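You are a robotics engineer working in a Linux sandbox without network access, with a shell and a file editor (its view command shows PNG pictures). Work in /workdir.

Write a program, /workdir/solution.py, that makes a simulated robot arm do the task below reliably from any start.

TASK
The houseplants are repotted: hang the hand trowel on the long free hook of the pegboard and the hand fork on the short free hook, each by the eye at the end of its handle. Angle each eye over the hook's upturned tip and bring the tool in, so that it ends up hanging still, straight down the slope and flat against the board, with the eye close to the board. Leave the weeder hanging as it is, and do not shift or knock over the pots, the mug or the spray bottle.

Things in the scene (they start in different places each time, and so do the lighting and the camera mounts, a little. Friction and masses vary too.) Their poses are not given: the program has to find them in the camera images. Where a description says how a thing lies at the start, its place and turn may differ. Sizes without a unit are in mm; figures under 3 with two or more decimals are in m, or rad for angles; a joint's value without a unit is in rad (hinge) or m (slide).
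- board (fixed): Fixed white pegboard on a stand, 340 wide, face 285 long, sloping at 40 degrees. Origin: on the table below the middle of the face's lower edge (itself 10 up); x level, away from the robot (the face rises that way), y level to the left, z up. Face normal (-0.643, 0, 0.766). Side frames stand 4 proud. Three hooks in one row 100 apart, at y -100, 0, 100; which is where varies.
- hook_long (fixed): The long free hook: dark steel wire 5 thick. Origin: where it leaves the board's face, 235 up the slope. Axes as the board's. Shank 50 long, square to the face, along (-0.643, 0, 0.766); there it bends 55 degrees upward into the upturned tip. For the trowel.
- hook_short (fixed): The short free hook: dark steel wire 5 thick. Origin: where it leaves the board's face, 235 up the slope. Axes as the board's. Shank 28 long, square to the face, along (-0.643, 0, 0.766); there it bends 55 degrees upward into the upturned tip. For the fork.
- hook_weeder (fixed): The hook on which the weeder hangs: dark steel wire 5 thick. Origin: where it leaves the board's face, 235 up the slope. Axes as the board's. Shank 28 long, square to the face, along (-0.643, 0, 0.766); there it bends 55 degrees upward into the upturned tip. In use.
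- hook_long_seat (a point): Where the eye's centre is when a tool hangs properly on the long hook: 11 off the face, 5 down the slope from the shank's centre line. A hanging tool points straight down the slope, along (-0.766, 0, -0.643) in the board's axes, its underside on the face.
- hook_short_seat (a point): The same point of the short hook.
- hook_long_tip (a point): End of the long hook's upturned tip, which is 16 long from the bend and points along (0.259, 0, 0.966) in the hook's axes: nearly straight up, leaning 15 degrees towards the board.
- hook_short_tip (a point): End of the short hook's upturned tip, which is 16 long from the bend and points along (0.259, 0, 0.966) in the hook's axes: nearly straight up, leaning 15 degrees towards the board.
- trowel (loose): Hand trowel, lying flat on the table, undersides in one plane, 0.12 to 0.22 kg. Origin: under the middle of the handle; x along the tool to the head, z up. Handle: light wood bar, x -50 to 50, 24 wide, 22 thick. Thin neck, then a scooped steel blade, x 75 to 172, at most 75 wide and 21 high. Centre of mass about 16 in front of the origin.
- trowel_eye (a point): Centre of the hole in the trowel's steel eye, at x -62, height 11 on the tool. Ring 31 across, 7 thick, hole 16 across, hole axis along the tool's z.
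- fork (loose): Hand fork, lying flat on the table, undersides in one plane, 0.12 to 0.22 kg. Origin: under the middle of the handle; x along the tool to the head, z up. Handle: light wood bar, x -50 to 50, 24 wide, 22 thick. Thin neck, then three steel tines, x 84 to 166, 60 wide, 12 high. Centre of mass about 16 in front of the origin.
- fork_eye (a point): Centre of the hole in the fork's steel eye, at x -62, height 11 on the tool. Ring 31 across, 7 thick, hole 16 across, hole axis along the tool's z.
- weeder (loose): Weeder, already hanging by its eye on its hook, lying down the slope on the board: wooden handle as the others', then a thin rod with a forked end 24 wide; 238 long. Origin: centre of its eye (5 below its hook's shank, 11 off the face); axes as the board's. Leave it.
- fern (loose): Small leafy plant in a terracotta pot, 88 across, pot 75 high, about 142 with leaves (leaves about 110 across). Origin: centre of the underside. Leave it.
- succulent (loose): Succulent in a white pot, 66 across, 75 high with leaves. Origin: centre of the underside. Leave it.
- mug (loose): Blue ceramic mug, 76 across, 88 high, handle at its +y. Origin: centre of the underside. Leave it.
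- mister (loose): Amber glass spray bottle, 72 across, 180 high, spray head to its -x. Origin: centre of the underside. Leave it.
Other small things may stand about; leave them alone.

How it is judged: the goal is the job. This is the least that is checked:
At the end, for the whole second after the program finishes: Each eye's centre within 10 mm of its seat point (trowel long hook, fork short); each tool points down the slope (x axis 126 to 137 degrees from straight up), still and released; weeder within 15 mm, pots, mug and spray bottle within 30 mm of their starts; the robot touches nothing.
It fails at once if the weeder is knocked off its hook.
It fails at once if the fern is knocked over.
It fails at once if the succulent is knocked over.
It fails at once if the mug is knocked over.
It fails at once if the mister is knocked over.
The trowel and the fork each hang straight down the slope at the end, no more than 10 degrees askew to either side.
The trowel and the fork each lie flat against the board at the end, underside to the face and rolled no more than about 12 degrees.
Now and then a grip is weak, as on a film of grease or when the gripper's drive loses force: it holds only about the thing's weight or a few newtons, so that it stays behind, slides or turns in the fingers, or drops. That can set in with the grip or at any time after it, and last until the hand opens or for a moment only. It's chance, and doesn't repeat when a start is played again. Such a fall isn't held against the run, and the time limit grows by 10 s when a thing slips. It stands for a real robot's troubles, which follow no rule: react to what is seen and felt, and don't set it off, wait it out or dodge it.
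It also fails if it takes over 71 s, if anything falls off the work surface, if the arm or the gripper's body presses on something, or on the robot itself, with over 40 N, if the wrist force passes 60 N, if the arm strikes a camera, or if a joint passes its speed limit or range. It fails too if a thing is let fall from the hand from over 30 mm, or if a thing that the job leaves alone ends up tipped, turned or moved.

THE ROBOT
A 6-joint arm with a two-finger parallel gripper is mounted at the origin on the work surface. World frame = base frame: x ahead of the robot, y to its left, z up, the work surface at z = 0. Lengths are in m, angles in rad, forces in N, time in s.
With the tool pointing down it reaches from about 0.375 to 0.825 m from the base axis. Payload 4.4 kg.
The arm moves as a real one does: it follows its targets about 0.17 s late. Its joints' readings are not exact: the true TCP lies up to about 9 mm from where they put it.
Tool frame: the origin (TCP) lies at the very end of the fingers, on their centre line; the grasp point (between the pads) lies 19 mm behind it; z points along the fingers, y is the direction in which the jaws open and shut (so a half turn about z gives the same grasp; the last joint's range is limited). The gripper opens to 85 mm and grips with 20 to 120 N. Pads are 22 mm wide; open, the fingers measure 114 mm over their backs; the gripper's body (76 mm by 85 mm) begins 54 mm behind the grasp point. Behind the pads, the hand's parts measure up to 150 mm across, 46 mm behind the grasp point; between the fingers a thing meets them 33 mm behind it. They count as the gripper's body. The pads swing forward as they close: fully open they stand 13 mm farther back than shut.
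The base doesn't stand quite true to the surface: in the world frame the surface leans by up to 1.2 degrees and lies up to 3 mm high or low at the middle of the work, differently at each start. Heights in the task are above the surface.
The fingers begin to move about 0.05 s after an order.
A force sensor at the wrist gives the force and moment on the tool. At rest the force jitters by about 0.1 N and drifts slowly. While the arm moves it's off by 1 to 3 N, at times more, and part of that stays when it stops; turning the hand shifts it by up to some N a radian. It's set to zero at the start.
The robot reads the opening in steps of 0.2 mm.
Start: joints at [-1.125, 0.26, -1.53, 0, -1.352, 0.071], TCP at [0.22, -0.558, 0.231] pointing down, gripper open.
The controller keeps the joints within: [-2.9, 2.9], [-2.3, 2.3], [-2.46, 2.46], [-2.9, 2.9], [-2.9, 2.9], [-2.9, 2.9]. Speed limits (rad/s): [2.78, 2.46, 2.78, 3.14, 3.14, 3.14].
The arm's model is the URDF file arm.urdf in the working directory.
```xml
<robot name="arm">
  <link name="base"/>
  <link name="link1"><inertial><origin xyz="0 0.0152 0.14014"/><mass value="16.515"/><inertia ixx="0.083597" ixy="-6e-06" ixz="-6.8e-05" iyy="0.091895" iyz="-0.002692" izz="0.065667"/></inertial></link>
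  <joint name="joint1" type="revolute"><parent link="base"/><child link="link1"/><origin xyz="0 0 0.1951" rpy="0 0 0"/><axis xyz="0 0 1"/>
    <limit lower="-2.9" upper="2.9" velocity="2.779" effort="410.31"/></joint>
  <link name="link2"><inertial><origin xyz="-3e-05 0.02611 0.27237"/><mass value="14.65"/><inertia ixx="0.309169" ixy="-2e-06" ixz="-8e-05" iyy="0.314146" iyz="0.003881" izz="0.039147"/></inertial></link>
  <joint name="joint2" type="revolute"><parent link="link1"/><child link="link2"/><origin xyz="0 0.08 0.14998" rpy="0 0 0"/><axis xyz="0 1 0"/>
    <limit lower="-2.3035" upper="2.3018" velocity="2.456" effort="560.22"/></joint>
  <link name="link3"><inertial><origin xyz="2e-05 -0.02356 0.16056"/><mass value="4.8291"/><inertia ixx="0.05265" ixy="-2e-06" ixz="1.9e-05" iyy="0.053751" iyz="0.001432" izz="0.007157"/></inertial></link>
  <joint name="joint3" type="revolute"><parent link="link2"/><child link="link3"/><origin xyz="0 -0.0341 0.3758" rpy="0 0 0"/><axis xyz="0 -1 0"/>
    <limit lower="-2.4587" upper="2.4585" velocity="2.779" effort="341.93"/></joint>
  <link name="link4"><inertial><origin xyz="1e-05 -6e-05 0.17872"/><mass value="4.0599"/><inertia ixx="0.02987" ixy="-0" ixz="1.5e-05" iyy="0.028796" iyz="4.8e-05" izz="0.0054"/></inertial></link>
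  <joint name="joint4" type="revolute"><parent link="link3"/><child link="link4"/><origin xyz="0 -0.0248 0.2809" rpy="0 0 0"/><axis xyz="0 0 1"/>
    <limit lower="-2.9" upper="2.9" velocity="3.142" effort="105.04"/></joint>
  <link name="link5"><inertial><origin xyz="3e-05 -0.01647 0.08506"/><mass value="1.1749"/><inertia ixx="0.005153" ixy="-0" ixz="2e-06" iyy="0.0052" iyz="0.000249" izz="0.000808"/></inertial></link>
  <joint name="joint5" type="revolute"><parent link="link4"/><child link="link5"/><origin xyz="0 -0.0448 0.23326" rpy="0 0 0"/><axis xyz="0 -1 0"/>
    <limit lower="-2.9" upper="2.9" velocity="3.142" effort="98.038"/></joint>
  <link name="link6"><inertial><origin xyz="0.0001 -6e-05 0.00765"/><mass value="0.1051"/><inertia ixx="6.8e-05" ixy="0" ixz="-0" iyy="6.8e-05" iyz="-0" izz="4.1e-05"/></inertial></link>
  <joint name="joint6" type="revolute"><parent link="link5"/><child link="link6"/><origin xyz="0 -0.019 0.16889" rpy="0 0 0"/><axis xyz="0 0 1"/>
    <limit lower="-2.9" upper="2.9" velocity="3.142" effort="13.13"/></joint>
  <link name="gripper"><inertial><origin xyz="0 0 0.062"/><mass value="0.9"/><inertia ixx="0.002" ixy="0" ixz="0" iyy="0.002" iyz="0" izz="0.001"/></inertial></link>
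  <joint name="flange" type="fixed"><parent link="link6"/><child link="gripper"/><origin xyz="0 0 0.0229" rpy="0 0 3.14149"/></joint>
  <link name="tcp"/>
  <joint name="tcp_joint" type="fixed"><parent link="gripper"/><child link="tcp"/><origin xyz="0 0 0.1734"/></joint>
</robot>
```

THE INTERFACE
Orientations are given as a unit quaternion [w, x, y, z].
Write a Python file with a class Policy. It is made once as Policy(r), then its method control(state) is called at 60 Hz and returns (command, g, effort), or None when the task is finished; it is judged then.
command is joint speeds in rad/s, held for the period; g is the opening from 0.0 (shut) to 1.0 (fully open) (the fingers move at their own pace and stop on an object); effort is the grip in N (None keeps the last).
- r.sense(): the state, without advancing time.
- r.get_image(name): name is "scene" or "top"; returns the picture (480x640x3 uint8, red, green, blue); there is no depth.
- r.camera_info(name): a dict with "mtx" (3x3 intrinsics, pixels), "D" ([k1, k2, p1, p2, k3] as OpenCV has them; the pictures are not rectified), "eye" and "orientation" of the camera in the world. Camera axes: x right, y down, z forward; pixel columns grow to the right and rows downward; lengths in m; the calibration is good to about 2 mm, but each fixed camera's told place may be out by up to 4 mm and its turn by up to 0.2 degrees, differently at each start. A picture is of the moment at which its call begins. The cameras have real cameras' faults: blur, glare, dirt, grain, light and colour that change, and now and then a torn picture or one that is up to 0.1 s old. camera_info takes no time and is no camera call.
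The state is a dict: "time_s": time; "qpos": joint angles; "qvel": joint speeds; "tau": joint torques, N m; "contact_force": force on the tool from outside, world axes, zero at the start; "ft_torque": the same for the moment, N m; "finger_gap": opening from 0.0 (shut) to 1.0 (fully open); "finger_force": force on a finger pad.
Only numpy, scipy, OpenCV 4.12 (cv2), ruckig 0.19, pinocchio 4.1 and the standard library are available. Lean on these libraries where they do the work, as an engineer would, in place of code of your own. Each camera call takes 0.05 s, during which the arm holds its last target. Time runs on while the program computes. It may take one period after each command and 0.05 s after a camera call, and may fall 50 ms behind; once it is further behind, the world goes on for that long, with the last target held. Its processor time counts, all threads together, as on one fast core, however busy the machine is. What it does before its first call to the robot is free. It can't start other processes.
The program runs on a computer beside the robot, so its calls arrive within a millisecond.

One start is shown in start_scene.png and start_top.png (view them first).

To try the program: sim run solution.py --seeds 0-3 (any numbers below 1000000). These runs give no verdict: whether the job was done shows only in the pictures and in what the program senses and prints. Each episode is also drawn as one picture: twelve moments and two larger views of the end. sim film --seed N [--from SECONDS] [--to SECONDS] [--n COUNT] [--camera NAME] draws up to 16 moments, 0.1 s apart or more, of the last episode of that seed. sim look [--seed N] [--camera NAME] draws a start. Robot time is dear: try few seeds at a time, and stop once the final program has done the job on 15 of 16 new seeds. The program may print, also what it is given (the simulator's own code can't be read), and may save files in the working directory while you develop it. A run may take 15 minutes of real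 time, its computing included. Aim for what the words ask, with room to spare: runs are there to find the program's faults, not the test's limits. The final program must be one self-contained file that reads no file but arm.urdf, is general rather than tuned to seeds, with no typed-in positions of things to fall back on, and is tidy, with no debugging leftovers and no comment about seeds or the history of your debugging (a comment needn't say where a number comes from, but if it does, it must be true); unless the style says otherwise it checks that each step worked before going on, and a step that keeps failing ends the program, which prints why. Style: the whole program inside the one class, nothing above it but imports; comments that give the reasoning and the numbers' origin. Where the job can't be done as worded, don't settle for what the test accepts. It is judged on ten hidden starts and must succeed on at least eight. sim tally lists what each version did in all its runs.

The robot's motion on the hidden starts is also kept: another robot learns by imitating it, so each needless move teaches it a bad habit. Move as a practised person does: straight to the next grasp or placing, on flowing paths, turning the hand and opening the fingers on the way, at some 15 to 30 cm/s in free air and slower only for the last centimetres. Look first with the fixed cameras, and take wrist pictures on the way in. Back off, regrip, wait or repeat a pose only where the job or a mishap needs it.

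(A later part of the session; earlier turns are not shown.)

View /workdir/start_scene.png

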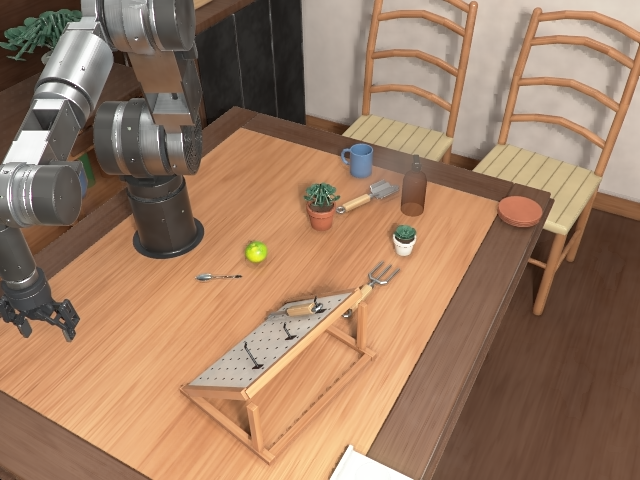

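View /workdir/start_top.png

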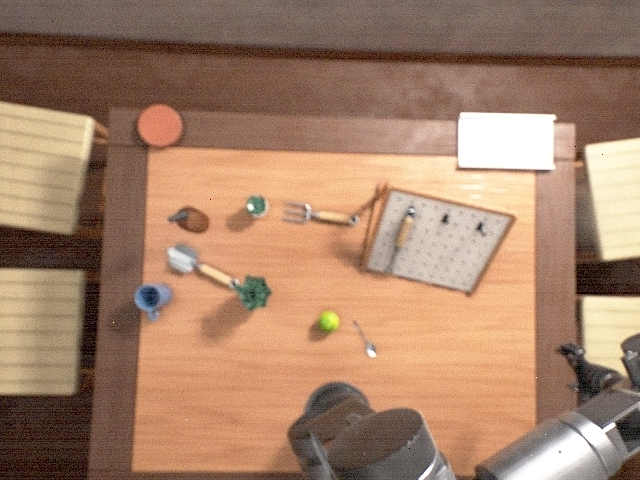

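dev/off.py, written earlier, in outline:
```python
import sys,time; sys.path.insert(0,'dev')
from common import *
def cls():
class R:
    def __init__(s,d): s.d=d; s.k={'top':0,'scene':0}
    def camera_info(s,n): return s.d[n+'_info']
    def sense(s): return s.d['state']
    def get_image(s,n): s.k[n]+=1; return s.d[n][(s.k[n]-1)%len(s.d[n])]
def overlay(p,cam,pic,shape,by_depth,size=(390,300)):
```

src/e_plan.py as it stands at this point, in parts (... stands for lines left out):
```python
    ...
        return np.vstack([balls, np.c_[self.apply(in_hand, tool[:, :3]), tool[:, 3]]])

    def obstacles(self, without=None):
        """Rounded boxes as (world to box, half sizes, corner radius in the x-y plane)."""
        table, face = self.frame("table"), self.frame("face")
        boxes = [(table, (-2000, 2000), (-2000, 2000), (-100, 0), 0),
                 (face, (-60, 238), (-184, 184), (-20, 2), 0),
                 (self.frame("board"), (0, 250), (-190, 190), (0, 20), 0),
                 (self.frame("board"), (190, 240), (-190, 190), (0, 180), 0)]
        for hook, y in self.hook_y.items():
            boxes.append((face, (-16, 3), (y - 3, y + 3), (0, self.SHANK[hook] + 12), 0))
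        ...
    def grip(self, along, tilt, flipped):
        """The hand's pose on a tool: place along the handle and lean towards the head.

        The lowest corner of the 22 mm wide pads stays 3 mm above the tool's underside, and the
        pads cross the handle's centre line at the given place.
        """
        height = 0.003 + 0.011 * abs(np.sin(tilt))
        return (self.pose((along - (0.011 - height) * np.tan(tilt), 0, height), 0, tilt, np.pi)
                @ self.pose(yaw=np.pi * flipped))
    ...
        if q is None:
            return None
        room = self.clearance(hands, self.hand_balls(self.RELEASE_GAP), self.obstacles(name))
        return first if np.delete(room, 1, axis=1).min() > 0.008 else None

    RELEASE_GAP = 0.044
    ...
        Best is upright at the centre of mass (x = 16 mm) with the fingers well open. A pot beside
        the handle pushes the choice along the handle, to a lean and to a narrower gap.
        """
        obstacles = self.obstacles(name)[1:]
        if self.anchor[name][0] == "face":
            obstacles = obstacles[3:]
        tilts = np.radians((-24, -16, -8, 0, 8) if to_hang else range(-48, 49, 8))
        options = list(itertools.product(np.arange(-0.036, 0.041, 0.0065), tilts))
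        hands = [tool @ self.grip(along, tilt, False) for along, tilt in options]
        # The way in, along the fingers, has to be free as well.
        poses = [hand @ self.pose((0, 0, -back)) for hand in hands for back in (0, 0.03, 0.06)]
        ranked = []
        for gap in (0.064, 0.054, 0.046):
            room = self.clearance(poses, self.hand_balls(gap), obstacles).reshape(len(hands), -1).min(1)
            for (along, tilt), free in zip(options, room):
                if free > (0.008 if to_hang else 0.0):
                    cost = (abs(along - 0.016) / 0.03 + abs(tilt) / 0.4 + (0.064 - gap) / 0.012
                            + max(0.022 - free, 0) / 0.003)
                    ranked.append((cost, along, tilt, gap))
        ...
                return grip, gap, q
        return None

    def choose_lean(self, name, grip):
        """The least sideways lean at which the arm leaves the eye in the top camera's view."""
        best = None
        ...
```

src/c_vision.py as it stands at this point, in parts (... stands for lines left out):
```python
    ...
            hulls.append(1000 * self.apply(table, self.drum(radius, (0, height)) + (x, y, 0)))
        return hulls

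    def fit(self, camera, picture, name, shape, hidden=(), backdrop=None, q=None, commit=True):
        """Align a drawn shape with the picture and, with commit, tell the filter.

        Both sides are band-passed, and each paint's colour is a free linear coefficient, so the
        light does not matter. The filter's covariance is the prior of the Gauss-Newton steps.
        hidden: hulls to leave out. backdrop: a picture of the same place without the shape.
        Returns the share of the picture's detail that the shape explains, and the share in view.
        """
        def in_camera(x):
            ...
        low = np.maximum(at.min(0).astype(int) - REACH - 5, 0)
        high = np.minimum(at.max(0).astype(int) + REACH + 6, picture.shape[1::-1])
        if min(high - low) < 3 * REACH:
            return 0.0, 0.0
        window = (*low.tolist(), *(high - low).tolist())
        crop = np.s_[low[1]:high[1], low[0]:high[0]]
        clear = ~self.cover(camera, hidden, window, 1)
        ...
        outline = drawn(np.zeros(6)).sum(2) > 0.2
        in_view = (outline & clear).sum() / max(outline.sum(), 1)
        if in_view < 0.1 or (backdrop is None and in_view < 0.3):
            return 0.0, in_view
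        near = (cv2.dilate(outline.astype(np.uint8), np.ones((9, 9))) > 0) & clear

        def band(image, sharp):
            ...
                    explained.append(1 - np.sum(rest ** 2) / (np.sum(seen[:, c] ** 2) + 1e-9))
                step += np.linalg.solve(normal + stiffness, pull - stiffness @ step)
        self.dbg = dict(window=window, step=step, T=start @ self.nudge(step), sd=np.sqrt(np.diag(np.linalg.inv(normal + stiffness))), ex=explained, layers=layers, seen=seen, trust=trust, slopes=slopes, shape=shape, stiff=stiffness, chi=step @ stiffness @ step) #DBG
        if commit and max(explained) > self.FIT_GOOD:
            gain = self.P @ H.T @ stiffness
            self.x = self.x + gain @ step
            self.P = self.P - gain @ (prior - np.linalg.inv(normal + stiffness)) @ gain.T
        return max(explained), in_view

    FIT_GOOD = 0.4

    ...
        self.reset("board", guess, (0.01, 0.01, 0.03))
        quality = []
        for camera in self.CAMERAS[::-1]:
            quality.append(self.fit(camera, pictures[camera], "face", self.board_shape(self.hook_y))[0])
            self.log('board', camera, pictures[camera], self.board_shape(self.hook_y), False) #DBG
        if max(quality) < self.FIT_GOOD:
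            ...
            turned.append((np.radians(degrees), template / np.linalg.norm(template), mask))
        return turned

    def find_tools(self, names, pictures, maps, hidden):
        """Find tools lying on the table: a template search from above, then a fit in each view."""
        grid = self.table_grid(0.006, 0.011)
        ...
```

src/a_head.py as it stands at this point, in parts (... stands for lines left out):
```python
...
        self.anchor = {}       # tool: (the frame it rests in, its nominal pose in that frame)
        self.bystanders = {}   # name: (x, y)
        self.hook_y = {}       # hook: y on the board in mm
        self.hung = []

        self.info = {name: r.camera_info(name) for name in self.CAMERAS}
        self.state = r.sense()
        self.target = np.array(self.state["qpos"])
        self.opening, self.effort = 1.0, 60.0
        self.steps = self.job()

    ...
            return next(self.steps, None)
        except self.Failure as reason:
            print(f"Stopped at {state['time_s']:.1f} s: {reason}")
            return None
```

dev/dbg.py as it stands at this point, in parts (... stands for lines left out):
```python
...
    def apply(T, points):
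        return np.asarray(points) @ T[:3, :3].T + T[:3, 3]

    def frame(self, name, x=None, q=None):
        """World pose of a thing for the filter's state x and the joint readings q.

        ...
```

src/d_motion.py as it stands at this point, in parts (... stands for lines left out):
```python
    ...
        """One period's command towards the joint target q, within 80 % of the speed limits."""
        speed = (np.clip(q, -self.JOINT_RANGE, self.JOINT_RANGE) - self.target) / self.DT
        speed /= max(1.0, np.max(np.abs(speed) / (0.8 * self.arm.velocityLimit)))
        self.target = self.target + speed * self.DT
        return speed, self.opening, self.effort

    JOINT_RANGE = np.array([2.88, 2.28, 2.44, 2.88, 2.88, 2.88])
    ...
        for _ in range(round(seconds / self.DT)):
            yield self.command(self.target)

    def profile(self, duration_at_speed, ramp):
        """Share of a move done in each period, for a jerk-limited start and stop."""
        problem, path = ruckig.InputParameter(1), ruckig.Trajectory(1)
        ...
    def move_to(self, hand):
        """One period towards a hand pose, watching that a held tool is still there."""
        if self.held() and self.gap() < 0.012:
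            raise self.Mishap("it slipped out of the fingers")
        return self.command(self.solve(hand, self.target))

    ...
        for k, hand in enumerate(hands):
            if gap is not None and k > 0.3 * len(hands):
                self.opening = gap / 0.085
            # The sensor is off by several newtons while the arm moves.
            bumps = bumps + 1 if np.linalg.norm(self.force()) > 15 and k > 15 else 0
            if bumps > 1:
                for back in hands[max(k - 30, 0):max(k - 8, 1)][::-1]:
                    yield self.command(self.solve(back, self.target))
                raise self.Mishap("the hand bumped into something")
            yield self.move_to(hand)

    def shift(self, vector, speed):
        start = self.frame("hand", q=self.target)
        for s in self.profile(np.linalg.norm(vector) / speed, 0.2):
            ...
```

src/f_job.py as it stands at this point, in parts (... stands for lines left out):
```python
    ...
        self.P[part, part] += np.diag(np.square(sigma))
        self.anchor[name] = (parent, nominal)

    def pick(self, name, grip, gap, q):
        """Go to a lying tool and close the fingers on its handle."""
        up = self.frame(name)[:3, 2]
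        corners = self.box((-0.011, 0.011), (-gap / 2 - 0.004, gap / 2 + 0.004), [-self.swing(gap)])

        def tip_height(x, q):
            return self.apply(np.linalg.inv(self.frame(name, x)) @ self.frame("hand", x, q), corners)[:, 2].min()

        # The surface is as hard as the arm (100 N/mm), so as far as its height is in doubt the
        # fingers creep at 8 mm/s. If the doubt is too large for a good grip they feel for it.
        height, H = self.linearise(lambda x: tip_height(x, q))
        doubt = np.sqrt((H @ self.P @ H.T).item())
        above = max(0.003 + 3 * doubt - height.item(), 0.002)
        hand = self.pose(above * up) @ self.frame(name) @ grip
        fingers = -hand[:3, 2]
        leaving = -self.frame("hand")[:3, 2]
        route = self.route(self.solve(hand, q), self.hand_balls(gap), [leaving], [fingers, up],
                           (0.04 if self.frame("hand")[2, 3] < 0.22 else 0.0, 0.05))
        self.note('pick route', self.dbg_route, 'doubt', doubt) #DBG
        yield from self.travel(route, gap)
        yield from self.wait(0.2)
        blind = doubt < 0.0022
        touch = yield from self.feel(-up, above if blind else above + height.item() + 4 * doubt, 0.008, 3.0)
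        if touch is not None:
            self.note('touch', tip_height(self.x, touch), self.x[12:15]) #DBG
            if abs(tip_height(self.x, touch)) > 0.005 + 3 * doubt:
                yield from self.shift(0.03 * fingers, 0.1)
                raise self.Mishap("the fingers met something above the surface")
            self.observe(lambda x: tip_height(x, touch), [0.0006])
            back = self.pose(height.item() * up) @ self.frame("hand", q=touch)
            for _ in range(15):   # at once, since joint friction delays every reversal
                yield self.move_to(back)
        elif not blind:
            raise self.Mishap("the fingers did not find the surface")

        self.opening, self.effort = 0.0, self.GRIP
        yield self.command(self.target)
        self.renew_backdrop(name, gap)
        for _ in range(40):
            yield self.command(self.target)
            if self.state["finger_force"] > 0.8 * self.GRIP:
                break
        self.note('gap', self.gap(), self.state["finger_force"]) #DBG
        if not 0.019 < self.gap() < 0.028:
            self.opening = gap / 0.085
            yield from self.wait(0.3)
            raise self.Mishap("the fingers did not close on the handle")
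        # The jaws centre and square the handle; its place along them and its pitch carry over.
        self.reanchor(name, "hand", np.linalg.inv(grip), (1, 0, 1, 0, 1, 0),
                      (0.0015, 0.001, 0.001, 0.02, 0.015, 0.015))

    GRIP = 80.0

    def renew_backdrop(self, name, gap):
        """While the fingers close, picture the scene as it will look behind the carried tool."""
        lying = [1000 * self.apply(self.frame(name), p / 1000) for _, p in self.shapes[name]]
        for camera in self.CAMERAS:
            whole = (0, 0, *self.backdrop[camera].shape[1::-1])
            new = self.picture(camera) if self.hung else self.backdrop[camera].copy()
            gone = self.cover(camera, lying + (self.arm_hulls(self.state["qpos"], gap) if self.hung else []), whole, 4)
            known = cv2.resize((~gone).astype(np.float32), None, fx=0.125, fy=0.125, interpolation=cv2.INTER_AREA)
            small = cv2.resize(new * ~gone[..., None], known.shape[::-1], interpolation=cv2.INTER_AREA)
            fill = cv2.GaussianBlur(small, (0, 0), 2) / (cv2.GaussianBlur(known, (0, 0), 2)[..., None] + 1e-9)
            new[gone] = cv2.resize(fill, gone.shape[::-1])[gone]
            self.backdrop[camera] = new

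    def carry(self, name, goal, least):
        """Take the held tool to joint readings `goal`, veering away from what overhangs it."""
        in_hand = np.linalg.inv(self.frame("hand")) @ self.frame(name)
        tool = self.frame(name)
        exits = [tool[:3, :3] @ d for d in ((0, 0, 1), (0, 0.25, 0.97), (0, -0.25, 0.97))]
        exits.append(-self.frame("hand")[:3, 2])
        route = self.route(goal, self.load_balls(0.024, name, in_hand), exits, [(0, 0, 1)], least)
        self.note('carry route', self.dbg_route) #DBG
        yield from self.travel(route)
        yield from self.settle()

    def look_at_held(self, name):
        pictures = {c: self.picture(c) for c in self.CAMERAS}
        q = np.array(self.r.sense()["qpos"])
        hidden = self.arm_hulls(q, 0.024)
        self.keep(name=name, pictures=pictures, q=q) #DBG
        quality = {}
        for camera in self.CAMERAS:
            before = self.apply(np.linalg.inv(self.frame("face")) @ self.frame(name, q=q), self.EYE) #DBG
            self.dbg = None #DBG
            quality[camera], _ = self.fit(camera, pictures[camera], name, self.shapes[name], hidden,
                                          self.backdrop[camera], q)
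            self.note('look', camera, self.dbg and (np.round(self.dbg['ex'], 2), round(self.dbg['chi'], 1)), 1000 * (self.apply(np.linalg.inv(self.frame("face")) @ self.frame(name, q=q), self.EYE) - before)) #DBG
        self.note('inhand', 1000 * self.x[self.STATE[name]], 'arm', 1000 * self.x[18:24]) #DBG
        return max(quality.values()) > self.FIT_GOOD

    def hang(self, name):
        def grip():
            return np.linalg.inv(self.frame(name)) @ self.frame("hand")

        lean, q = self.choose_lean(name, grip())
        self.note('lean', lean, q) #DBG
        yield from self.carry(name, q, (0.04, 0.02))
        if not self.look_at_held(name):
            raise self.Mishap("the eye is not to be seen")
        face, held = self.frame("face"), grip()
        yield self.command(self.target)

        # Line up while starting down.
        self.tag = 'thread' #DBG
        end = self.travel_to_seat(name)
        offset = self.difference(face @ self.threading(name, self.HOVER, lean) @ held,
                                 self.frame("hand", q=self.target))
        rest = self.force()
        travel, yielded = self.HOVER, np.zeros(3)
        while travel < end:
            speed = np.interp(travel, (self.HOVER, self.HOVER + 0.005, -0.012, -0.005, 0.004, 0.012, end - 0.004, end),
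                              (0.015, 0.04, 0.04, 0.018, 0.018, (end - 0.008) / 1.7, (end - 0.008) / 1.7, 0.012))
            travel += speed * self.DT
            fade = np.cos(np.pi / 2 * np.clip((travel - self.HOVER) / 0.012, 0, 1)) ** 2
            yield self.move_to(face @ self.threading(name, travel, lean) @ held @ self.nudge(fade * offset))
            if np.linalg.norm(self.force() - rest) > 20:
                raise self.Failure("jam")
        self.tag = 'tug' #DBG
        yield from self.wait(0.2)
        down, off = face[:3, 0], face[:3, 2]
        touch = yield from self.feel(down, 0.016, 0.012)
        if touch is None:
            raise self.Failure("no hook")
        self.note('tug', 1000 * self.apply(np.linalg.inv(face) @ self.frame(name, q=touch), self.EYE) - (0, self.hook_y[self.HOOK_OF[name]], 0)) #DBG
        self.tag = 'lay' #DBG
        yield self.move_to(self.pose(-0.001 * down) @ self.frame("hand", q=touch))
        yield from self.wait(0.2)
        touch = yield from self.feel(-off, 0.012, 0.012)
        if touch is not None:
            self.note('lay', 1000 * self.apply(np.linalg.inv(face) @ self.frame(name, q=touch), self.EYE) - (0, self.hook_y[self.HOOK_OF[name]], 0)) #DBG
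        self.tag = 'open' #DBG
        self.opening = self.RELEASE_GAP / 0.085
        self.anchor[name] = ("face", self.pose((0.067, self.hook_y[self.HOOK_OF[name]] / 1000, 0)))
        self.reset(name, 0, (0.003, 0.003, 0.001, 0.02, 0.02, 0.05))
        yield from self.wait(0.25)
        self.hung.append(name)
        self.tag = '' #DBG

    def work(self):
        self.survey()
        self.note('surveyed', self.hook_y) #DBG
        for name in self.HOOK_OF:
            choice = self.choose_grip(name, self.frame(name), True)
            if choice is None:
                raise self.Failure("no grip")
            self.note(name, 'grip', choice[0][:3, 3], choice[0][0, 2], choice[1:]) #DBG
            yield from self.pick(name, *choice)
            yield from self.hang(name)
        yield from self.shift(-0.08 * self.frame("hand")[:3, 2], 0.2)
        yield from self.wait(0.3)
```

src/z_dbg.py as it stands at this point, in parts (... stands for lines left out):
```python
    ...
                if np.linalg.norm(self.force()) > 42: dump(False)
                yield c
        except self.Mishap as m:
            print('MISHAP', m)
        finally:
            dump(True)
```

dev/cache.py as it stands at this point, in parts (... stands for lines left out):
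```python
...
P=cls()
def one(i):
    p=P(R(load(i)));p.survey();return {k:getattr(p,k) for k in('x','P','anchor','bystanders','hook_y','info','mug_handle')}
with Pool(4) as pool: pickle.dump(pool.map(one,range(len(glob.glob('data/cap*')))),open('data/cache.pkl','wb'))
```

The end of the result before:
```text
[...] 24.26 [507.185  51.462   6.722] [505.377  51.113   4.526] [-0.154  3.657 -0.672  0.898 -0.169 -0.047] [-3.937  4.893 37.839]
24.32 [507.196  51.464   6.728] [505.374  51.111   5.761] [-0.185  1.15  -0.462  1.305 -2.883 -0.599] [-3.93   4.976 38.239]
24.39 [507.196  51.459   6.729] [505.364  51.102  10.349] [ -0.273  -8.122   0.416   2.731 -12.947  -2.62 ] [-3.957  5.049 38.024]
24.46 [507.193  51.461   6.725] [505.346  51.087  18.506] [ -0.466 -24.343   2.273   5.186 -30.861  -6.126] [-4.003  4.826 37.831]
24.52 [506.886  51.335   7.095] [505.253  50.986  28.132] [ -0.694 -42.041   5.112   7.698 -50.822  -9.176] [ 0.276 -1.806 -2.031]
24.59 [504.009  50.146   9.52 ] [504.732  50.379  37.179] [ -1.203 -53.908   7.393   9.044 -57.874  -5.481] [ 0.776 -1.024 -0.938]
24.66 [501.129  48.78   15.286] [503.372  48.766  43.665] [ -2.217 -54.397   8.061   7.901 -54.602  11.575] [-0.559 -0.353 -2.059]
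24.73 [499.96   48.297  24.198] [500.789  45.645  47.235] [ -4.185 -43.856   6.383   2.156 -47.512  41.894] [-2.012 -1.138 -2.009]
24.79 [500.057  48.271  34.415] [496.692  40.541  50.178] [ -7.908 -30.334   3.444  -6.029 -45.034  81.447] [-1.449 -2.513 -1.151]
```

```bash
cd /workdir; python3 - <<'E'
import re
s=open('src/e_plan.py').read()
s=s.replace("(-190, 190), (0, 180), 0)]","(-190, 190), (0, 150), 0)]")
s=s.replace('''"""Rounded boxes as (world to box, half sizes, corner radius in the x-y plane)."""''','''"""Rounded boxes as (world to box, half sizes, corner radius in the x-y plane).

        The first two are the surfaces on which tools lie: the table and the board's face.
        """''').replace("(-184, 184), (-20, 2), 0)","(-184, 184), (-20, 0), 0)")
s=s.replace("stays 3 mm above","stays 4.5 mm above").replace("height = 0.003 + 0.011","height = 0.0045 + 0.011")
s=s.replace("return first if np.delete(room, 1, axis=1).min() > 0.008 else None","return first if room[:, 2:].min() > 0.008 and room[:, :2].min() > -0.001 else None")
s=s.replace('''        obstacles = self.obstacles(name)[1:]
        if self.anchor[name][0] == "face":
            obstacles = obstacles[3:]
''','''        obstacles = self.obstacles(name)
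''').replace('''        ranked = []
        for gap in (0.064, 0.054, 0.046):
            room = self.clearance(poses, self.hand_balls(gap), obstacles).reshape(len(hands), -1).min(1)
            for (along, tilt), free in zip(options, room):
                if free > (0.008 if to_hang else 0.0):
''','''        off_surface = self.clearance(hands, self.hand_balls(0.024), obstacles[:2]).min(1) > 0.002
        ranked = []
        for gap in (0.064, 0.054, 0.046):
            room = self.clearance(poses, self.hand_balls(gap), obstacles[2:]).reshape(len(hands), -1).min(1)
            for (along, tilt), free, fits in zip(options, room, off_surface):
                if fits and free > (0.008 if to_hang else -0.002):
''')
s=s.replace('''    def choose_lean(''','''    def choose_spot(self, name):
        """The nearest bare place on the table where the held tool can be laid and well regripped."""
        now = self.frame(name)
        held = np.linalg.inv(now) @ self.frame("hand")
        table, middle = self.frame("table"), self.pose((0.016, 0, 0))
        centre, yaw = (now @ middle)[:2, 3], np.arctan2(now[1, 0], now[0, 0])
        places = self.box(np.arange(-0.4, 0.41, 0.025), np.arange(-0.4, 0.41, 0.025), (0, -0.4, 0.4, -0.8, 0.8))
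        places = places[np.argsort(np.linalg.norm(places * (1, 1, 0.08), axis=1))] + (*centre, yaw)
        places = places[abs(np.hypot(places[:, 0], places[:, 1]) - 0.57) < 0.14]
        maps = self.colours(self.backdrop["top"])
        clutter = cv2.dilate(np.float32(cv2.blur(np.abs(maps["grey"]), (5, 5)) > 0.35), np.ones((9, 9)))
        obstacles, balls = self.obstacles(name)[1:], self.tool_balls(name)
        for batch in np.array_split(places, 20):
            spots = np.array([table @ self.pose((x, y, 0), a) @ np.linalg.inv(middle) for x, y, a in batch])
            under = np.array([self.apply(spot, balls[:, :3]) for spot in spots])
            spots = spots[(self.sample("top", clutter, under).max(1) == 0)
                          & (self.clearance(spots, balls, obstacles).min(1) > 0.02)
                          & (self.clearance(spots @ held, self.hand_balls(0.054), obstacles).min(1) > 0.012)
                          & (self.clearance(spots @ self.grip(0.016, -0.14, False), self.hand_balls(0.064),
                                            obstacles).min(1) > 0.02)]
            for spot in spots:
                q = self.reach(self.pose(0.007 * table[:3, 2]) @ spot @ held, self.target)
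                if q is not None and self.choose_grip(name, spot, True):
                    return q
        raise self.Failure(f"there is no free place to lay the {name} down")

    def choose_lean(''')
open('src/e_plan.py','w').write(s)

s=open('src/c_vision.py').read()
s=s.replace("return 0.0, 0.0\n","return None\n").replace("return 0.0, in_view\n","return None\n")
s=s.replace("        return max(explained), in_view\n","        return max(explained), step @ stiffness @ step\n")
s=s.replace("Returns the share of the picture's detail that the shape explains, and the share in view.","Returns the share of the picture's detail that the shape explains and the chi-square of\n        the correction, or None if too little of the shape is in view.")
s=s.replace(", q=None, commit=True):",", q=None):").replace("if commit and max(","if max(").replace("and, with commit, tell the filter","and, if they match, tell the filter")
s=s.replace("""            quality.append(self.fit(camera, pictures[camera], "face", self.board_shape(self.hook_y))[0])""","""            quality.append((self.fit(camera, pictures[camera], "face", self.board_shape(self.hook_y)) or [0])[0])""")
a=s.index("    def find_tools(");b=s.index("    G = dict(")
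s=s[:a]+'''    def hulls_of(self, name):
        tool = self.frame(name)
        return [1000 * self.apply(tool, points / 1000) for _, points in self.shapes[name]]

    def best_fit(self, name, guesses, pictures, hidden, backdrop=None, q=None):
        """Fit a tool in both pictures from each guess (frame, pose, sigmas) and keep the best.

        Returns its mean quality over the cameras that see it. If that is poor nothing is kept.
        """
        before = self.x, self.P, self.anchor
        best = (self.FIT_GOOD, before)
        for parent, nominal, sigma in guesses:
            self.x, self.P = before[0].copy(), before[1].copy()
            self.anchor = {**before[2], name: (parent, nominal)}
            self.reset(name, 0, sigma)
            fits = []
            for camera in self.CAMERAS[::-1]:
                fits.append(self.fit(camera, pictures[camera], name, self.shapes[name], hidden,
                                     backdrop and backdrop[camera], q))
                self.log(name, camera, pictures[camera], self.shapes[name], True) #DBG
            quality = np.mean([fit[0] for fit in fits if fit] or [0])
            self.dbg_fits = fits #DBG
            if quality > best[0]:
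                best = (quality, (self.x, self.P, self.anchor))
        self.x, self.P, self.anchor = best[1]
        return best[0] if best[1] is not before else 0.0

    LYING = (0.008, 0.008, 0.0003, 0.003, 0.003, 0.06)   # doubt about a guess at a tool lying flat

    def find_on_table(self, name, pictures, top_map, hidden):
        """Search the top picture with the tool's templates, then fit it in both views."""
        grid = self.table_grid(0.006, 0.011)
        grey = np.clip(top_map["grey"], -0.2, 1)
        grey[(top_map["green"] > 0.3) | self.cover("top", hidden, (0, 0, *grey.shape[::-1]), 0)] = 0
        plan = self.sample("top", grey, grid)
        padded = np.pad(plan, 27)
        best = (0.4, None)
        for yaw, template, mask in self.templates[name]:
            response = cv2.filter2D(plan, -1, template, borderType=cv2.BORDER_CONSTANT)
            for _ in range(3):   # the strongest responses, judged by normalised correlation
                i, j = np.unravel_index(response.argmax(), response.shape)
                patch = padded[i:i + 55, j:j + 55]
                spread = np.sqrt(np.sum(mask * (patch - np.average(patch, weights=mask)) ** 2))
                score = response[i, j] / (spread + 0.3)
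                if score > best[0]:
                    best = (score, self.pose((*grid[i, j, :2], 0), yaw) @ self.pose((-0.048, 0, 0)))
                response[max(i - 12, 0):i + 13, max(j - 12, 0):j + 13] = 0
        self.dbg_match = best[0] #DBG
        if best[1] is None:
            return 0.0
        return self.best_fit(name, [("table", best[1], self.LYING)], pictures, hidden)

    def survey(self):
        pictures = {c: self.picture(c) for c in self.CAMERAS}
        self.backdrop = dict(pictures)
        maps = {c: self.colours(p) for c, p in pictures.items()}
        self.find_board(pictures)
        self.find_bystanders(maps)
        hidden = self.scenery()
        for name in self.HOOK_OF:   # the trowel first, since its blade also fills the fork's template
            if not self.find_on_table(name, pictures, maps["top"], hidden):
                raise self.Failure(f"the {name} is not to be seen on the table")
            hidden += self.hulls_of(name)

'''+s[b:]
open('src/c_vision.py','w').write(s)

s=open('src/d_motion.py').read()
s=s.replace('''            # The sensor is off by several''','''            if self.held() and self.frame("hand")[2, 3] > hands[0][2, 3] + 0.004:
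                self.effort = 70.0   # not before it is off the surface: squeezing presses it down
            # The sensor is off by several''')
s=s.replace("        self.target = self.target + speed * self.DT\n","        self.target, self.speed = self.target + speed * self.DT, speed\n")
s=s.replace('''    def profile(''','''    def brake(self):
        speed = np.clip(self.speed, -1.5, 1.5)
        for share in np.linspace(1, 0, 12):
            yield self.command(self.target + share * speed * self.DT)

    def profile(''')
s=s.replace('''            raise self.Mishap("it slipped out of the fingers")''','''            raise self.Mishap("it slipped out of the fingers")''')
s=s.replace('''                    yield self.command(self.solve(back, self.target))
''','''                    yield self.command(self.solve(back, self.target))
                yield from self.wait(0.2)
''')
open('src/d_motion.py','w').write(s)

s=open('src/f_job.py').read()
s=s[:s.index("    def pick(")]+'''    def pick(self, name, grip, gap, q):
        """Go to a lying tool and close the fingers on its handle."""
        up = self.frame(name)[:3, 2]
        corners = self.box((-0.011, 0.011), (-gap / 2 - 0.004, gap / 2 + 0.004), [-self.swing(gap)])

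        def tip_height(x, q):
            hand = np.linalg.inv(self.frame(name, x)) @ self.frame("hand", x, q)
            return self.apply(hand, corners)[:, 2].min()

        # The surface is as hard as the arm (100 N/mm), so as far as its height is in doubt the
        # fingers creep at 8 mm/s. If the doubt is too large for a good grip they feel for it.
        height, H = self.linearise(lambda x: tip_height(x, q))
        height, doubt = height.item(), np.sqrt((H @ self.P @ H.T).item())
        blind = doubt < 0.0018 or name in self.propped
        above = max(0.003 + 3 * doubt - height, 0.002)
        hand = self.pose(above * up) @ self.frame(name) @ grip
        fingers, now = -hand[:3, 2], self.frame("hand")
        route = self.route(self.solve(hand, q), self.hand_balls(gap), [-now[:3, 2]], [fingers, up],
                           (0.04 if now[2, 3] < 0.22 else 0.0, 0.05))
        self.note('pick route', self.dbg_route, 'doubt', doubt) #DBG
        yield from self.travel(route, gap)
        yield from self.wait(0.2)
        touch = yield from self.feel(-up, above if blind else above + height + 4 * doubt, 0.008)
        if touch is not None:
            self.note('touch', tip_height(self.x, touch), self.x[12:15]) #DBG
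            if tip_height(self.x, touch) > 0.005 + 3 * doubt:
                yield from self.shift(0.03 * fingers, 0.1)
                raise self.Mishap("the fingers met something above the surface")
            if name not in self.propped:
                self.observe(lambda x: tip_height(x, touch), [0.0006])
            back = self.pose(height * up) @ self.frame("hand", q=touch)
            for _ in range(15):   # at once, since joint friction delays every reversal
                yield self.move_to(back)
        elif not blind:
            raise self.Mishap("the fingers did not find the surface")

        self.opening, self.effort = 0.0, 20.0
        yield self.command(self.target)
        self.renew_backdrop(name, gap)
        for _ in range(40):
            before = self.gap()
            yield self.command(self.target)
            if self.gap() < 0.03 and before - self.gap() < 0.0003:
                break
        self.note('gap', self.gap(), self.state["finger_force"], self.force()) #DBG
        if not 0.019 < self.gap() < 0.029:
            self.opening = gap / 0.085
            yield from self.wait(0.3)
            raise self.Mishap("the fingers did not close on the handle")
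        # The jaws centre and square the handle; its place along them and its pitch carry over.
        self.last_lay = self.anchor[name][0], self.anchor[name][1] @ self.nudge(self.x[self.STATE[name]])
        self.reanchor(name, "hand", np.linalg.inv(grip), (1, 0, 1, 0, 1, 0),
                      (0.002, 0.001, 0.0015, 0.02, 0.02, 0.015))
        self.propped.discard(name)

    def renew_backdrop(self, name, gap):
        """While the fingers close, picture the scene as it will look behind the carried tool."""
        gone = self.hulls_of(name)
        if self.hung:
            self.backdrop = {c: self.picture(c) for c in self.CAMERAS}
            gone += self.arm_hulls(self.state["qpos"], gap)
        for camera, picture in self.backdrop.items():
            hole = self.cover(camera, gone, (0, 0, *picture.shape[1::-1]), 4)
            known = cv2.resize(np.float32(~hole), None, fx=0.125, fy=0.125, interpolation=cv2.INTER_AREA)
            small = cv2.resize(picture * ~hole[..., None], known.shape[::-1], interpolation=cv2.INTER_AREA)
            fill = cv2.GaussianBlur(small, (0, 0), 2) / (cv2.GaussianBlur(known, (0, 0), 2)[..., None] + 1e-9)
            picture[hole] = cv2.resize(fill, hole.shape[::-1])[hole]

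    def hand_on(self, name):
        """The hand's pose on the held tool."""
        return np.linalg.inv(self.frame(name)) @ self.frame("hand")

    def carry(self, name, goal):
        """Take the held tool to joint readings `goal`, veering away from what overhangs it."""
        axes = self.frame(name)[:3, :3]
        exits = [axes @ (0, np.sin(a), np.cos(a)) for a in (0, 0.2, -0.2, 0.45, -0.45)]
        exits.append(-self.frame("hand")[:3, 2])
        balls = self.load_balls(0.024, name, np.linalg.inv(self.hand_on(name)))
        route = self.route(goal, balls, exits, [(0, 0, 1)], (0.03, 0.02))
        self.note('carry route', self.dbg_route) #DBG
        yield from self.travel(route)

    def lay_down(self, name):
        """Lay the held tool on a free part of the table and let go."""
        yield from self.carry(name, self.choose_spot(name))
        yield from self.wait(0.2)
        if (yield from self.feel(-self.frame("table")[:3, 2], 0.014, 0.008)) is None:
            self.note('no table felt') #DBG
        on_table = np.linalg.inv(self.frame("table")) @ self.frame(name)
        flat = self.pose((*on_table[:2, 3], 0), np.arctan2(on_table[1, 0], on_table[0, 0]))
        self.reanchor(name, "table", flat, (1, 1, 0, 0, 0, 1), (0.002, 0.002, 0.0003, 0.003, 0.003, 0.02))
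        self.opening = 0.054 / 0.085
        yield from self.wait(0.3)

    def look_at_held(self, name):
        """Measure the held tool against the board. If it has moved in the fingers, find how."""
        pictures = {c: self.picture(c) for c in self.CAMERAS}
        q = np.array(self.r.sense()["qpos"])
        hidden = self.arm_hulls(q, 0.024)
        self.keep(name=name, pictures=pictures, q=q) #DBG
        eye = lambda: 1000 * self.apply(np.linalg.inv(self.frame("face")) @ self.frame(name, q=q), self.EYE) #DBG
        e0 = eye() #DBG
        before = self.x.copy(), self.P.copy()
        fits = [self.fit(c, pictures[c], name, self.shapes[name], hidden, self.backdrop[c], q)
                for c in self.CAMERAS]
        self.note('look', np.array([f or (0, 0) for f in fits]).ravel(), eye() - e0, 'inhand', 1000 * self.x[self.STATE[name]], 'arm', 1000 * self.x[18:24]) #DBG
        surprise = max(chi for quality, chi in filter(None, fits + [(1, 0)]) if quality > self.FIT_GOOD)
        if max(quality for quality, _ in filter(None, fits + [(0, 0)])) > 0.55 and surprise < 25:
            return True
        # Between the pads it can slide and turn about the line of the jaws.
        nominal = self.x, self.P
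        self.x, self.P = before
        pads = self.pose((0, 0, -0.008))
        guesses = [("hand", pads @ self.pose(pitch=turn) @ np.linalg.inv(pads) @ np.linalg.inv(self.hand_on(name)),
                    (0.008, 0.001, 0.005, 0.02, 0.1, 0.015)) for turn in np.arange(-0.8, 0.81, 0.2)]
        quality = self.best_fit(name, guesses, pictures, hidden, self.backdrop, q)
        self.note('wide look', quality, eye() - e0, self.difference(np.linalg.inv(self.grip(0, 0, False)), np.linalg.inv(self.hand_on(name)))) #DBG
        return quality > 0.5

    def thread(self, name, lean):
        """Pass the eye over the tip and down the shank. Backs out and returns False if it catches."""
        face, held = self.frame("face"), self.hand_on(name)
        end = self.travel_to_seat(name)
        # What the last look found is put right over the first 12 mm.
        offset = self.difference(face @ self.threading(name, self.HOVER, lean) @ held,
                                 self.frame("hand", q=self.target))
        if np.linalg.norm(offset[:3]) > 0.008:
            yield from self.glide(face @ self.threading(name, self.HOVER, lean) @ held)
            offset[:] = 0
        along_shank = (end - 0.008) / 1.7   # the hand takes 1.7 s to tilt
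        pace = [(self.HOVER, 0.015), (self.HOVER + 0.005, 0.04), (-0.012, 0.04), (-0.005, 0.018),
                (0.004, 0.018), (0.012, along_shank), (end - 0.004, along_shank), (end, 0.012)]
        rest = felt = self.force()
        travel, gone, given = self.HOVER, [], np.zeros(3)
        self.tag = 'thread' #DBG
        while travel < end:
            tool = face @ self.threading(name, travel, lean)
            felt = felt + 0.3 * (self.force() - felt)
            push = (felt - rest) @ tool[:3, :3]
            # At the tip, an upward push means that the ring has come down on it.
            if push[2] > (2.5 if travel < 0.008 else 8) or np.linalg.norm(push) > 25:
                self.note('caught', travel, push) #DBG
                for hand in gone[-10::-1]:
                    yield self.move_to(hand)
                yield from self.settle()
                return False
            # Give way to the wire, beyond the 3 N by which the moving sensor is off.
            excess = np.sign(push[:2]) * np.maximum(np.abs(push[:2]) - 3, 0)
            given += tool[:3, :2] @ excess * 0.002 * self.DT
            travel += np.interp(travel, *zip(*pace)) * self.DT
            fade = np.cos(np.pi / 2 * np.clip((travel - self.HOVER) / 0.012, 0, 1)) ** 2
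            gone.append(self.pose(given) @ tool @ held @ self.nudge(fade * offset))
            yield self.move_to(gone[-1])
        self.tag = 'tug' #DBG
        if (yield from self.seat(name)):
            return True
        yield from self.glide(gone[-1])
        for hand in gone[::-1]:
            yield self.move_to(hand)
        yield from self.settle()
        return False

    def seat(self, name):
        """Draw the tool down the slope until the hook holds it, and only then let go."""
        face, y = self.frame("face"), self.hook_y[self.HOOK_OF[name]] / 1000
        yield from self.wait(0.15)
        touch = yield from self.feel(face[:3, 0], 0.013, 0.012)
        if touch is not None: #DBG
            self.note('tug', 1000 * (self.apply(np.linalg.inv(face) @ self.frame(name, q=touch), self.EYE) - (0, y, 0))) #DBG
        if touch is None:
            # A weak grip slides before the pull shows; then the pictures have to tell.
            if not self.look_at_held(name):
                return False
            eye = self.apply(np.linalg.inv(self.frame("face")) @ self.frame(name), self.EYE)
            self.note('no tug', eye - (0, y, 0)) #DBG
            if np.hypot(eye[0] - 0.002, eye[1] - y) > 0.007:
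                return False
        self.tag = '' #DBG
        self.opening = self.RELEASE_GAP / 0.085
        self.anchor[name] = ("face", self.seat_pose(name))
        self.reset(name, 0, self.HANGING)
        self.hung.add(name)
        yield from self.wait(0.25)
        return True

    HANGING = (0.004, 0.004, 0.001, 0.02, 0.02, 0.08)

    def seat_pose(self, name):
        """A hanging tool in the face's frame: its eye is 5 mm down the slope from the shank."""
        return self.pose((0.005 - self.EYE[0], self.hook_y[self.HOOK_OF[name]] / 1000, 0))

    def hang(self, name):
        lean, q = self.choose_lean(name, self.hand_on(name)) or (None, None)
        if q is None:
            raise self.Mishap("it cannot be hung from this grip")
        self.note('lean', lean, q) #DBG
        yield from self.carry(name, q)
        yield from self.settle()
        for _ in range(2):
            if not self.look_at_held(name):
                raise self.Mishap("it is not to be seen in the hand")
            yield self.command(self.target)
            if self.can_hang(name, self.hand_on(name), lean) is None:
                lean, _ = self.choose_lean(name, self.hand_on(name)) or (None, None)
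                if lean is None:
                    raise self.Mishap("it has turned too far in the fingers")
            if (yield from self.thread(name, lean)):
                return
            part = self.STATE[name]   # the contact may have moved it in the fingers
            self.P[part, part] += np.diag(np.square((0.004, 0.001, 0.003, 0.02, 0.08, 0.015)))
        raise self.Mishap("the eye did not go over the hook")

    def put_up(self, name):
        """Take a tool from where it lies to its hook."""
        choice = self.choose_grip(name, self.frame(name), True)
        if choice is None:
            # A pot beside the handle, or the range of joint 6, bars every grip from which it
            # could be hung: draw it out, or turn it, first.
            choice = self.choose_grip(name, self.frame(name), False)
            if choice is None:
                raise self.Failure(f"the hand has no room to take the {name}")
            self.note(name, 'fetch grip', choice[0][:3, 3], choice[0][0, 2], choice[1:]) #DBG
            yield from self.pick(name, *choice)
            yield from self.lay_down(name)
            choice = self.choose_grip(name, self.frame(name), True)
            if choice is None:
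                raise self.Mishap("it still lies awkwardly")
        self.note(name, 'grip', choice[0][:3, 3], choice[0][0, 2], choice[1:]) #DBG
        yield from self.pick(name, *choice)
        yield from self.hang(name)

    def work(self):
        self.survey()
        self.note('surveyed', self.hook_y) #DBG
        for name in self.HOOK_OF:
            yield from self.put_up(name)
        yield from self.shift(-0.08 * self.frame("hand")[:3, 2], 0.2)
        yield from self.wait(0.3)

'''
open('src/f_job.py','w').write(s)
s=open('src/d_motion.py').read()
a=s.index("    def shift(");b=s.index("    def feel(")
s=s[:a]+'''    def glide(self, hand, speed=0.05):
        """A short straight move."""
        start = self.frame("hand", q=self.target)
        change = self.difference(start, hand)
        for s in self.profile(max(np.linalg.norm(change[:3]) / speed, np.linalg.norm(change[3:]) / 0.5), 0.25):
            yield self.move_to(start @ self.nudge(s * change))

    def back_off(self, distance):
        yield from self.glide(self.frame("hand", q=self.target) @ self.pose((0, 0, -distance)), 0.2)

'''+s[b:]
open('src/d_motion.py','w').write(s)
s=open('src/f_job.py').read()
s=s.replace("self.shift(0.03 * fingers, 0.1)","self.back_off(0.03)").replace('self.shift(-0.08 * self.frame("hand")[:3, 2], 0.2)',"self.back_off(0.08)")
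open('src/f_job.py','w').write(s)
s=open('src/a_head.py').read()
s=s.replace("self.hung = []","self.hung = set()\n        self.propped = set()   # fallen tools that do not lie flat on a surface").replace("        self.opening, self.effort = 1.0, 60.0","        self.speed, self.opening, self.effort = np.zeros(6), 1.0, 20.0")
open('src/a_head.py','w').write(s)
s=open('src/z_dbg.py').read()
s=s.replace("            print('MISHAP', m)\n","            self.note('MISHAP', m, self.gap())\n            yield from self.brake()\n            yield from self.wait(1.5)\n")
open('src/z_dbg.py','w').write(s)
E
cat > dev/plan2.py <<'E'
from off import *
from multiprocessing import Pool
import copy
P=cls();C=pickle.load(open('data/cache.pkl','rb'));p=P(R(load(0)));q0=p.target.copy()
def one(i):
    # ideal arm: follows targets exactly; checks the planned paths' clearance
    for k,v in copy.deepcopy(C[i]).items(): setattr(p,k,v)
    d=load(i);p.r=R(d);p.backdrop={c:p.picture(c) for c in p.CAMERAS};p.hung=set()
    p.target=q0.copy();out=[f'{i}'];p.note=lambda*a:None
    def at(q): p.target=q.copy();p.state=dict(p.state,qpos=q.copy())
    def travel(hands,gap=None):
        n=p.held();b=p.load_balls(gap or .024,n,n and np.linalg.inv(p.hand_on(n)));room=p.clearance(hands[::3],b,p.obstacles());q=p.target;Q=[]
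        for h in hands:q=p.solve(h,q);Q.append(q)
        Q=np.array(Q);v=(np.abs(np.diff(Q,axis=0))*60/p.arm.velocityLimit).max();lim=(p.JOINT_RANGE-np.abs(Q)).min()
        k=room[:,2:].min(0).argmin()+2
        out.append('[%.1fs viol%.0f min%.0f@%d v%.2f%s]'%(len(hands)/60,p.dbg_route[1]/.15,room[:,k].min()*1000,k,v,' LIM' if lim<0 else ''));at(q);return;yield
    p.travel=travel;at(q0)
    def pick(n,g,gap,q):
        hand=p.frame(n)@g;now=p.frame('hand')
        list(travel(p.route(q,p.hand_balls(gap),[-now[:3,2]],[-hand[:3,2],p.frame(n)[:3,2]],(.04 if now[2,3]<.22 else 0,.05)),gap))
        h=p.hung;p.hung=set();p.renew_backdrop(n,gap);p.hung=h;p.reanchor(n,'hand',np.linalg.inv(g),(1,0,1,0,1,0),[0]*6)
    try:
      for n in p.HOOK_OF:
        c=p.choose_grip(n,p.frame(n),True)
        if c is None:
            c=p.choose_grip(n,p.frame(n),False)
            if c is None: out.append('NOFETCH');break
            out.append('FETCH x%.0f tilt%.0f gap%s'%(c[0][0,3]*1000,-np.degrees(np.arcsin(c[0][0,2])),c[1]));pick(n,*c);a=p.frame(n)
            t=time.process_time();q=p.choose_spot(n);t=time.process_time()-t;list(p.carry(n,q))
            T=np.linalg.inv(p.frame('table'))@p.frame(n);T[2,3]=0;p.anchor[n]=('table',T);p.x[p.STATE[n]]=0;out.append('moved %s t%.2f'%(p.difference(a,p.frame(n))[[0,1,5]].round(2),t))
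            c=p.choose_grip(n,p.frame(n),True)
        pick(n,*c);lean,q=p.choose_lean(n,p.hand_on(n));list(p.carry(n,q))
        at(p.reach(p.frame('face')@p.threading(n,p.travel_to_seat(n),lean)@p.hand_on(n),q));p.anchor[n]=('face',p.seat_pose(n));p.x[p.STATE[n]]=0
    except P.Failure as e: out.append(str(e))
    return ' '.join(out)
with Pool(4) as pool: print('\n'.join(pool.map(one,eval(sys.argv[1]))))
E
export OMP_NUM_THREADS=1 OPENBLAS_NUM_THREADS=1; python3 dev/cache.py; python3 dev/plan2.py "range(64)"
```

```text
multiprocessing.pool.RemoteTraceback: 
"""
Traceback (most recent call last):
  File "/workdir/dev/plan2.py", line 33, in one
    at(p.reach(p.frame('face')@p.threading(n,p.travel_to_seat(n),lean)@p.hand_on(n),q));p.anchor[n]=('face',p.seat_pose(n));p.x[p.STATE[n]]=0
    ~~^^^^^^^^^^^^^^^^^^^^^^^^^^^^^^^^^^^^^^^^^^^^^^^^^^^^^^^^^^^^^^^^^^^^^^^^^^^^^^^^^
  File "/workdir/dev/plan2.py", line 10, in at
    def at(q): p.target=q.copy();p.state=dict(p.state,qpos=q.copy())
                        ^^^^^^
AttributeError: 'NoneType' object has no attribute 'copy'
"""

The above exception was the direct cause of the following exception:

Traceback (most recent call last):
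  File "/workdir/dev/plan2.py", line 36, in <module>
    with Pool(4) as pool: print('\n'.join(pool.map(one,eval(sys.argv[1]))))
                                          ~~~~~~~~^^^^^^^^^^^^^^^^^^^^^^^
AttributeError: 'NoneType' object has no attribute 'copy'
```

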